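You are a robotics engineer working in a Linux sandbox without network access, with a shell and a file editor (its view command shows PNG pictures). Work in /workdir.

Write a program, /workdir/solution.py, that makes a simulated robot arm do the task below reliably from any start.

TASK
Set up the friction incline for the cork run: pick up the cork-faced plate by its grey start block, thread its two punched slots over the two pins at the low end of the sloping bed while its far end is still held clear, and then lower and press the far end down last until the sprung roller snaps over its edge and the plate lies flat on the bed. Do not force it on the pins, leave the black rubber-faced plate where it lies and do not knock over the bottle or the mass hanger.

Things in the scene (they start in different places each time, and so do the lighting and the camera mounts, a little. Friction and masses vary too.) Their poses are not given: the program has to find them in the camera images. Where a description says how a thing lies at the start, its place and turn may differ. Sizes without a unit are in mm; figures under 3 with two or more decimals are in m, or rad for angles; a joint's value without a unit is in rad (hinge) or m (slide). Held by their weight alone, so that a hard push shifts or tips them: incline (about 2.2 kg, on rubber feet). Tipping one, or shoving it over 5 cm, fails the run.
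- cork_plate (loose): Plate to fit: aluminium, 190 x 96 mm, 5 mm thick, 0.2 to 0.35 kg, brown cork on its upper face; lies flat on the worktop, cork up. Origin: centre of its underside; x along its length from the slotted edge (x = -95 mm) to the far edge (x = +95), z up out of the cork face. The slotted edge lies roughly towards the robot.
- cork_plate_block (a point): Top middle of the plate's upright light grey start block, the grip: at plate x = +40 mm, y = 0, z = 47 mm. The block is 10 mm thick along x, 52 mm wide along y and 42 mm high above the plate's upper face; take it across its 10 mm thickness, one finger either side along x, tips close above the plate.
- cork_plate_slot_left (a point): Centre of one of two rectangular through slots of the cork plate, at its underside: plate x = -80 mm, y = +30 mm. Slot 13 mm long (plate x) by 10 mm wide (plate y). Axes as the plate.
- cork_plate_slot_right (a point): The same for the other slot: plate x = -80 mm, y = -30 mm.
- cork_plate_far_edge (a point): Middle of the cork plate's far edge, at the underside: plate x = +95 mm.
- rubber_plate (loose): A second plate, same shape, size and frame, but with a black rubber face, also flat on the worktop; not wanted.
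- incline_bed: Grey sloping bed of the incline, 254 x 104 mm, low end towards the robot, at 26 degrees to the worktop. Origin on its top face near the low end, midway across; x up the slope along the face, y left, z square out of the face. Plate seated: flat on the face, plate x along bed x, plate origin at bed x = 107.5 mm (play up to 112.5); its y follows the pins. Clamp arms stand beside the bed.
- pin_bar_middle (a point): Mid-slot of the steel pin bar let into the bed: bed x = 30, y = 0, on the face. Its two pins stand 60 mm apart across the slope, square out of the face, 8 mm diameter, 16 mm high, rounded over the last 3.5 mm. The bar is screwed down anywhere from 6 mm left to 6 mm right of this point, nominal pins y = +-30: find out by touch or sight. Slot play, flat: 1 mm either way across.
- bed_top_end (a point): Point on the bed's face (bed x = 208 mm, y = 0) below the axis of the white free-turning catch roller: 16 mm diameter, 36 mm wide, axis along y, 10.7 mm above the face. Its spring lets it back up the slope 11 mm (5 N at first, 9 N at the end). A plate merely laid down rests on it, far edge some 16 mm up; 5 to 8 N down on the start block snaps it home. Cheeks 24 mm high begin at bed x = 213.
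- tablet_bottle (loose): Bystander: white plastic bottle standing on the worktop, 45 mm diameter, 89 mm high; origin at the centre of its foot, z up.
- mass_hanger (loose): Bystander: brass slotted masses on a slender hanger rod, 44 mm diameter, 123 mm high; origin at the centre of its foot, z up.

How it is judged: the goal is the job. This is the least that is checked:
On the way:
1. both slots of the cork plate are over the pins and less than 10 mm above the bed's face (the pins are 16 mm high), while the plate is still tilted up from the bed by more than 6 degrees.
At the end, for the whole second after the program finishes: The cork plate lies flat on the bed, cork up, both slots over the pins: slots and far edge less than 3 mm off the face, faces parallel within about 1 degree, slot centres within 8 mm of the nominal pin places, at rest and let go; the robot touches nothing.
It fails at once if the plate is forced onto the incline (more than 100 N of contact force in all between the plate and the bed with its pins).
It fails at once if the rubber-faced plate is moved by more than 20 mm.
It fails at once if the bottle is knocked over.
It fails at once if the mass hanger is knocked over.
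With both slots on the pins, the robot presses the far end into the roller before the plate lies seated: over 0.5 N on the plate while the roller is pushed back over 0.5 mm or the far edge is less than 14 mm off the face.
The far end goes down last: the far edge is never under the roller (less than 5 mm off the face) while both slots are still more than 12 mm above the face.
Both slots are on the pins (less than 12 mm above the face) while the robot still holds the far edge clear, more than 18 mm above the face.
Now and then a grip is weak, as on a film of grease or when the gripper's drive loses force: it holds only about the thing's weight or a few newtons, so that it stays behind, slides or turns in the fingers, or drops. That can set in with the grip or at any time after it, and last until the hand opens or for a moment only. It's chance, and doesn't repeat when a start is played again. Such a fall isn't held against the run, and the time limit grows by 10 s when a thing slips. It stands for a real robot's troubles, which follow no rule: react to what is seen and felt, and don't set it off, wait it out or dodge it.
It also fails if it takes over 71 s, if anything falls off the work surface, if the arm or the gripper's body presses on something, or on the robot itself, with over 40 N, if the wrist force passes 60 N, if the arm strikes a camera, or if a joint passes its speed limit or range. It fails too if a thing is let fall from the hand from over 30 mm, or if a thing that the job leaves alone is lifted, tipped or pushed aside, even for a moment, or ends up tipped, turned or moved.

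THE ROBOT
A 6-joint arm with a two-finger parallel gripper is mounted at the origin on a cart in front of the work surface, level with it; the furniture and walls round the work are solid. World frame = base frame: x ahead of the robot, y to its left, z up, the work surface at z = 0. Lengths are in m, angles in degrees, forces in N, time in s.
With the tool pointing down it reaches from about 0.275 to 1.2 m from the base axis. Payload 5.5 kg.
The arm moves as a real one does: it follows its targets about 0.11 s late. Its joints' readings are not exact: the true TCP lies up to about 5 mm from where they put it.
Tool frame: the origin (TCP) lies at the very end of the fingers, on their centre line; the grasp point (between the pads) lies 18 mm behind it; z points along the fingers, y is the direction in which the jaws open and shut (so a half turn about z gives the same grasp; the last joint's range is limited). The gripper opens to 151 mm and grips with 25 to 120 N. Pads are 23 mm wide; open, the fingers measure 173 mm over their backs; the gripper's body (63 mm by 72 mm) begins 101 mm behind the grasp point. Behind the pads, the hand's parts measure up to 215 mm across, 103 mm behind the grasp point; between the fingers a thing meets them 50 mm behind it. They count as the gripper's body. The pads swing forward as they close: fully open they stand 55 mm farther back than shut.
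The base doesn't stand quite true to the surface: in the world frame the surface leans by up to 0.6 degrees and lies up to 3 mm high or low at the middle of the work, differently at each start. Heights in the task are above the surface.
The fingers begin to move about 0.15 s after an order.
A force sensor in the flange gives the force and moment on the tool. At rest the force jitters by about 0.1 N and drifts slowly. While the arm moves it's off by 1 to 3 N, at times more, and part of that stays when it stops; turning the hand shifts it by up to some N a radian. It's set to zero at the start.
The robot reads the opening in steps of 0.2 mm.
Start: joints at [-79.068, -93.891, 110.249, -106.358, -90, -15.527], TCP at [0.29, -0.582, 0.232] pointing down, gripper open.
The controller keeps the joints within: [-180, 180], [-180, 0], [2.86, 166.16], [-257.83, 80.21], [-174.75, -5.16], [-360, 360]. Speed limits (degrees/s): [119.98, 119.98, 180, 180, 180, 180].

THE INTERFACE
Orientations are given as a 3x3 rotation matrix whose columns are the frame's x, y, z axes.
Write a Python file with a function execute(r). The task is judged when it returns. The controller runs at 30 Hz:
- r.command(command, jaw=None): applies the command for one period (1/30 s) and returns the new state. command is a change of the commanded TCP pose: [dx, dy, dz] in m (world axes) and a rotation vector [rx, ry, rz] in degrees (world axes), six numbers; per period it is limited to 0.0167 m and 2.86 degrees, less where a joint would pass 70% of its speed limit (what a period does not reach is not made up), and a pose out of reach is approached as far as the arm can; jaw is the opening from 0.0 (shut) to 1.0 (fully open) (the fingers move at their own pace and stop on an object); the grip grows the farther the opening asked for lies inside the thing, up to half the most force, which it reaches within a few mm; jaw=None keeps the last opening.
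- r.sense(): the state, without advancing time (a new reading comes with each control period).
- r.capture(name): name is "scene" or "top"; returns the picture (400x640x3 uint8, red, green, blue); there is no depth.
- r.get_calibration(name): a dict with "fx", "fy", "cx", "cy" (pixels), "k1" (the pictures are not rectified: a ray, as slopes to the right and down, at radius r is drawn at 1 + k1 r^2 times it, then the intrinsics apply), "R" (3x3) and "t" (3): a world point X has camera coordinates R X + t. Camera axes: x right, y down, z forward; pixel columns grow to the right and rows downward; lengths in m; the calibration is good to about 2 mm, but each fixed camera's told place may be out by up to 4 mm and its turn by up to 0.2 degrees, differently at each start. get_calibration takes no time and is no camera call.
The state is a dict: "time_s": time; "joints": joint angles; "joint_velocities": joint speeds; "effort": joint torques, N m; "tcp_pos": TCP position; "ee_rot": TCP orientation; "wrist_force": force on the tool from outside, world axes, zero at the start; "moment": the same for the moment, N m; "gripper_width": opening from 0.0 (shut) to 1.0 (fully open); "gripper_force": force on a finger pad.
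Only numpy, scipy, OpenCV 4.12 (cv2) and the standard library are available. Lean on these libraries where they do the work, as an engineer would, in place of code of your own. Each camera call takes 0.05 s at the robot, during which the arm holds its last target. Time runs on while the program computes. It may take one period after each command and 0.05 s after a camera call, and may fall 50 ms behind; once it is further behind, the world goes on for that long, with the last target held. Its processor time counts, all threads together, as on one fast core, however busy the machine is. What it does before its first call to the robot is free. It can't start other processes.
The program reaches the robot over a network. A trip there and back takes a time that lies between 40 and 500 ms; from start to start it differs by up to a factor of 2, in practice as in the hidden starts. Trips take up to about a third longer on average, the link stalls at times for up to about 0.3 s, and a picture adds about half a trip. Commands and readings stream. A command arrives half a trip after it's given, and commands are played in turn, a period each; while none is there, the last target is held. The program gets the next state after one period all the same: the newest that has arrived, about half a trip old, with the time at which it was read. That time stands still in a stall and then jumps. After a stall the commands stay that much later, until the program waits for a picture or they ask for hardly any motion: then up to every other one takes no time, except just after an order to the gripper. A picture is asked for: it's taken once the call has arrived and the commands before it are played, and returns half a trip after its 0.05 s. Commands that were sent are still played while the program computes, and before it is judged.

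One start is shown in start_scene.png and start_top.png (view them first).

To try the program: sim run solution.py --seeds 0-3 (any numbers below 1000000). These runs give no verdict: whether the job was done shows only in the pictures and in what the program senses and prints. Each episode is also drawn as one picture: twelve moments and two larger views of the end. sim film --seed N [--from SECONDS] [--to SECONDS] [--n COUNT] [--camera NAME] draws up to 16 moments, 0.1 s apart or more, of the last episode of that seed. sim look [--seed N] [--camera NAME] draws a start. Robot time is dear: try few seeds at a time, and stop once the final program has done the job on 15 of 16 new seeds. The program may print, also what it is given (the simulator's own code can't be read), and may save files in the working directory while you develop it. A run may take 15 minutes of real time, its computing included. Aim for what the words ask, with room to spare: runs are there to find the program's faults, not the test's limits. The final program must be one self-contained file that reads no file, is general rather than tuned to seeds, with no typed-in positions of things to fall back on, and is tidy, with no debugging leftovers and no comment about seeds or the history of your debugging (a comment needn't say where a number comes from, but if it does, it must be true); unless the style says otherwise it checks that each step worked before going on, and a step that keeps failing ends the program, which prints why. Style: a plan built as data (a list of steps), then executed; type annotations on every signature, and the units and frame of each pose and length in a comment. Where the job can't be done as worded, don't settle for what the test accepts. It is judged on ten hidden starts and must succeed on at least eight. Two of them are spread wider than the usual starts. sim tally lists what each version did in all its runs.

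View /workdir/start_scene.png

View /workdir/start_top.png

```bash
cd /workdir; ls -la; sim --help; sim run --help; sim look --help; sim film --help; nproc; python3 -c "import cv2,scipy,sys;print(cv2.__version__,scipy.__version__,sys.version)"
```

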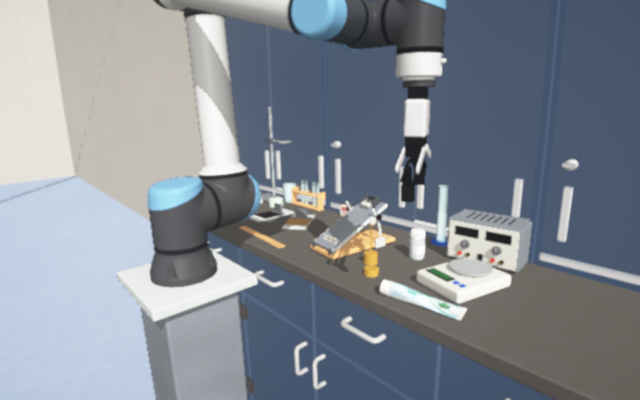

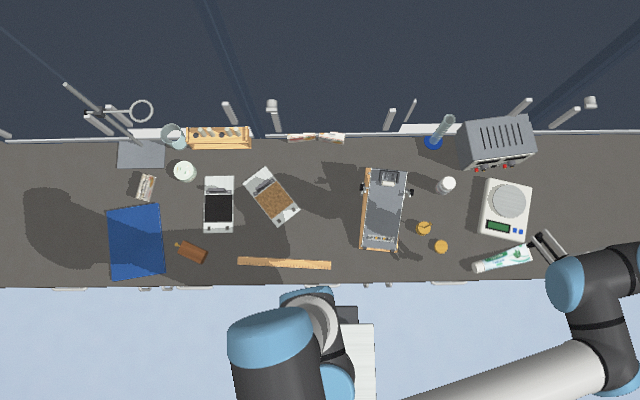

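```text
total 676
drwxr-xr-x  3 agent agent   4096 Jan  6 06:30 .
drwxr-xr-x 23 root  root    4096 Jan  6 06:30 ..
drwxr-xr-x  2 agent agent   4096 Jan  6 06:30 pics
-rw-r--r--  1 agent agent 292133 Jan  1  1970 start_scene.png
-rw-r--r--  1 agent agent 382189 Jan  1  1970 start_top.png
usage: sim [-h] {run,look,film,tally} ...

positional arguments:
  {run,look,film,tally}

options:
  -h, --help            show this help message and exit
usage: sim run [-h] [--seeds SEEDS] [--film] program

positional arguments:
  program

options:
  -h, --help     show this help message and exit
  --seeds SEEDS
  --film
usage: sim look [-h] [--seed SEED] [--camera CAMERA]

options:
  -h, --help       show this help message and exit
  --seed SEED
  --camera CAMERA
usage: sim film [-h] [--seed SEED] [--from START] [--to STOP] [--n N]
                [--camera CAMERA]

options:
  -h, --help       show this help message and exit
  --seed SEED
  --from START
  --to STOP
  --n N
  --camera CAMERA
4
4.12.0 1.16.1 3.13.15 (main, Aug  5 2026, 12:25:43) [GCC 15.3.0]
```

```bash
cd /workdir; mkdir -p d; cat > cap.py <<'E'
import numpy as np, cv2, pickle, os, time
def execute(r):
    n=len([f for f in os.listdir('d') if f.startswith('cap')])
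    s=r.sense(); 
    out={'s':s}
    for c in ('top','scene'):
        out[c]=[r.capture(c) for i in range(3)]; out[c+'_cal']=r.get_calibration(c)
        print(c,out[c+'_cal'],r.sense()['time_s'])
    print(s)
    pickle.dump(out,open(f'd/cap{n}.pkl','wb'))
E
time sim run cap.py --seeds 0-1; ls d pics; sim look --seed 2 --camera top; sim tally
```

```text
seed 0: ran (2.2 s)
  peaks (forces smoothed over 0.04 s; joint_speed as a share of its limit): {'wrist_N': 0.05, 'joint_speed': 0.0}
  printed:
    top {'fx': 437.5567597149901, 'fy': 437.5567597149901, 'cx': 321.67729096060236, 'cy': 202.30636619381673, 'k1': -0.043560551769557226, 'R': array([[ 0.00399888, -0.99998757, -0.00297872],
           [-0.98152569, -0.00335521, -0.19130097],
           [ 0.1912886 ,  0.00368868, -0.98152691]]), 't': array([0.00791405, 0.53421416, 1.31487277])} 0.4167
    scene {'fx': 387.0052615933127, 'fy': 387.0052615933127, 'cx': 315.74309766273655, 'cy': 201.6090118360651, 'k1': -0.04497248355033394, 'R': array([[ 0.75688165, -0.65267617, -0.03382287],
           [-0.18606476, -0.165583  , -0.96848447],
           [ 0.62650624,  0.73932137, -0.24676677]]), 't': array([-0.38926212,  0.18903132,  1.12819126])} 0.8667
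    {'time_s': 0.0, 'joints': array([ -79.06837998,  -93.89068979,  110.24891415, -106.35808854,
            -90.00012661,  -15.52767105]), 'joint_velocities': array([ 0.08220725, -0.06744978, -0.20535896, -0.03488813, -0.20393966,
            0.01878989]), 'effort': array([-2.04411077e-01, -3.99159924e+01, -4.72542827e+01, -4.54464768e+00,
            7.55431291e-03,  6.34131055e-03]), 'tcp_pos': array([ 0.28960987, -0.58192947,  0.23200741]), 'ee_rot': array([[ 4.45561845e-01, -8.95251161e-01, -2.61914030e-06],
           [-8.95251161e-01, -4.45561845e-01,  1.90853808e-06],
           [-2.87560992e-06,  1.49441665e-06, -1.00000000e+00]]), 'wrist_force': array([0., 0., 0.]), 'moment': array([-6.06161435e-05, -8.52888504e-04,  5.15921126e-04]), 'gripper_force': 0.0, 'gripper_width': 0.9994827586206897}
seed 1: ran (2.33 s)
  peaks (forces smoothed over 0.04 s; joint_speed as a share of its limit): {'wrist_N': 0.04, 'joint_speed': 0.0}
  printed:
    top {'fx': 437.5567597149901, 'fy': 437.5567597149901, 'cx': 321.67729096060236, 'cy': 202.30636619381673, 'k1': -0.043560551769557226, 'R': array([[-0.01908316, -0.99980241,  0.00556623],
           [-0.98709674,  0.0179548 , -0.15911519],
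           [ 0.15898381, -0.00853083, -0.98724433]]), 't': array([-3.45222103e-04,  5.03563571e-01,  1.32569765e+00])} 0.4667
    scene {'fx': 387.0052615933127, 'fy': 387.0052615933127, 'cx': 315.74309766273655, 'cy': 201.6090118360651, 'k1': -0.04497248355033394, 'R': array([[ 0.75770459, -0.65253609, -0.00896659],
           [-0.17584782, -0.19091883, -0.96572643],
           [ 0.62845947,  0.73331211, -0.25940712]]), 't': array([-0.40081519,  0.1868929 ,  1.10516304])} 0.9833
    {'time_s': 0.0, 'joints': array([ -79.06813363,  -93.89047177,  110.24857754, -106.35832051,
            -90.00005934,  -15.52702799]), 'joint_velocities': array([-0.03741857,  0.03533509, -0.15493135, -0.00310264,  0.18312688,
            0.15466277]), 'effort': array([ 3.21506678e-01, -4.03042369e+01, -4.71760892e+01, -4.52850100e+00,
            5.29992080e-02,  1.43252834e-02]), 'tcp_pos': array([ 0.2896138 , -0.58193315,  0.23200943]), 'ee_rot': array([[ 4.45555647e-01, -8.95254246e-01, -3.06188649e-07],
           [-8.95254246e-01, -4.45555647e-01, -3.87640365e-06],
           [ 3.33394275e-06,  2.00127022e-06, -1.00000000e+00]]), 'wrist_force': array([0., 0., 0.]), 'moment': array([0.00988546, 0.00658993, 0.00372495]), 'gripper_force': 0.0, 'gripper_width': 0.9994827586206897}
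2 run
d:
cap0.pkl

pics:
picture: /workdir/pics/look_1.png
version 1, cap.py: 2 runs, on seeds 0-1; peak wrist force 0 N, highest fall 0 mm, largest shift of a thing to be left alone 0 mm
The program as it stands hasn't run.

real	0m7.804s
user	0m0.026s
sys	0m0.009s
```

```bash
cd /workdir; rm d/*; cat > cap.py <<'E'
import numpy as np, cv2, pickle, os, time
def execute(r):
    s=r.sense(); 
    out={'s':s}
    for c in ('top','scene'):
        out[c]=[r.capture(c) for i in range(3)]; out[c+'_cal']=r.get_calibration(c)
    n=int(abs(out['top_cal']['t'][1])*1e6)
    print(n)
    pickle.dump(out,open(f'd/cap{n}.pkl','wb'))
E
time sim run cap.py --seeds 0-11 | grep -v -e peaks -e printed; ls d pics
```

View /workdir/pics/look_1.png

```text
seed 0: ran (2.2 s)
    534214
seed 1: ran (2.33 s)
    503563
seed 2: ran (2.05 s)
    516965
seed 3: ran (2.2 s)
    514708
seed 4: ran (2.18 s)
    540026
seed 5: ran (2.09 s)
    525124
seed 6: ran (2.33 s)
    512837
seed 7: ran (2.17 s)
    512285
seed 8: ran (2.04 s)
    525925
seed 9: ran (1.99 s)
    524857
seed 10: ran (2.07 s)
    520854
seed 11: ran (2.07 s)
    534377
12 run
d:
cap503563.pkl
cap512285.pkl
cap512837.pkl
cap514708.pkl
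cap516965.pkl
cap520854.pkl
cap524857.pkl
cap525124.pkl
cap525925.pkl
cap534214.pkl
cap534377.pkl
cap540026.pkl

pics:
look_1.png

real	0m24.730s
user	0m0.037s
sys	0m0.000s
```

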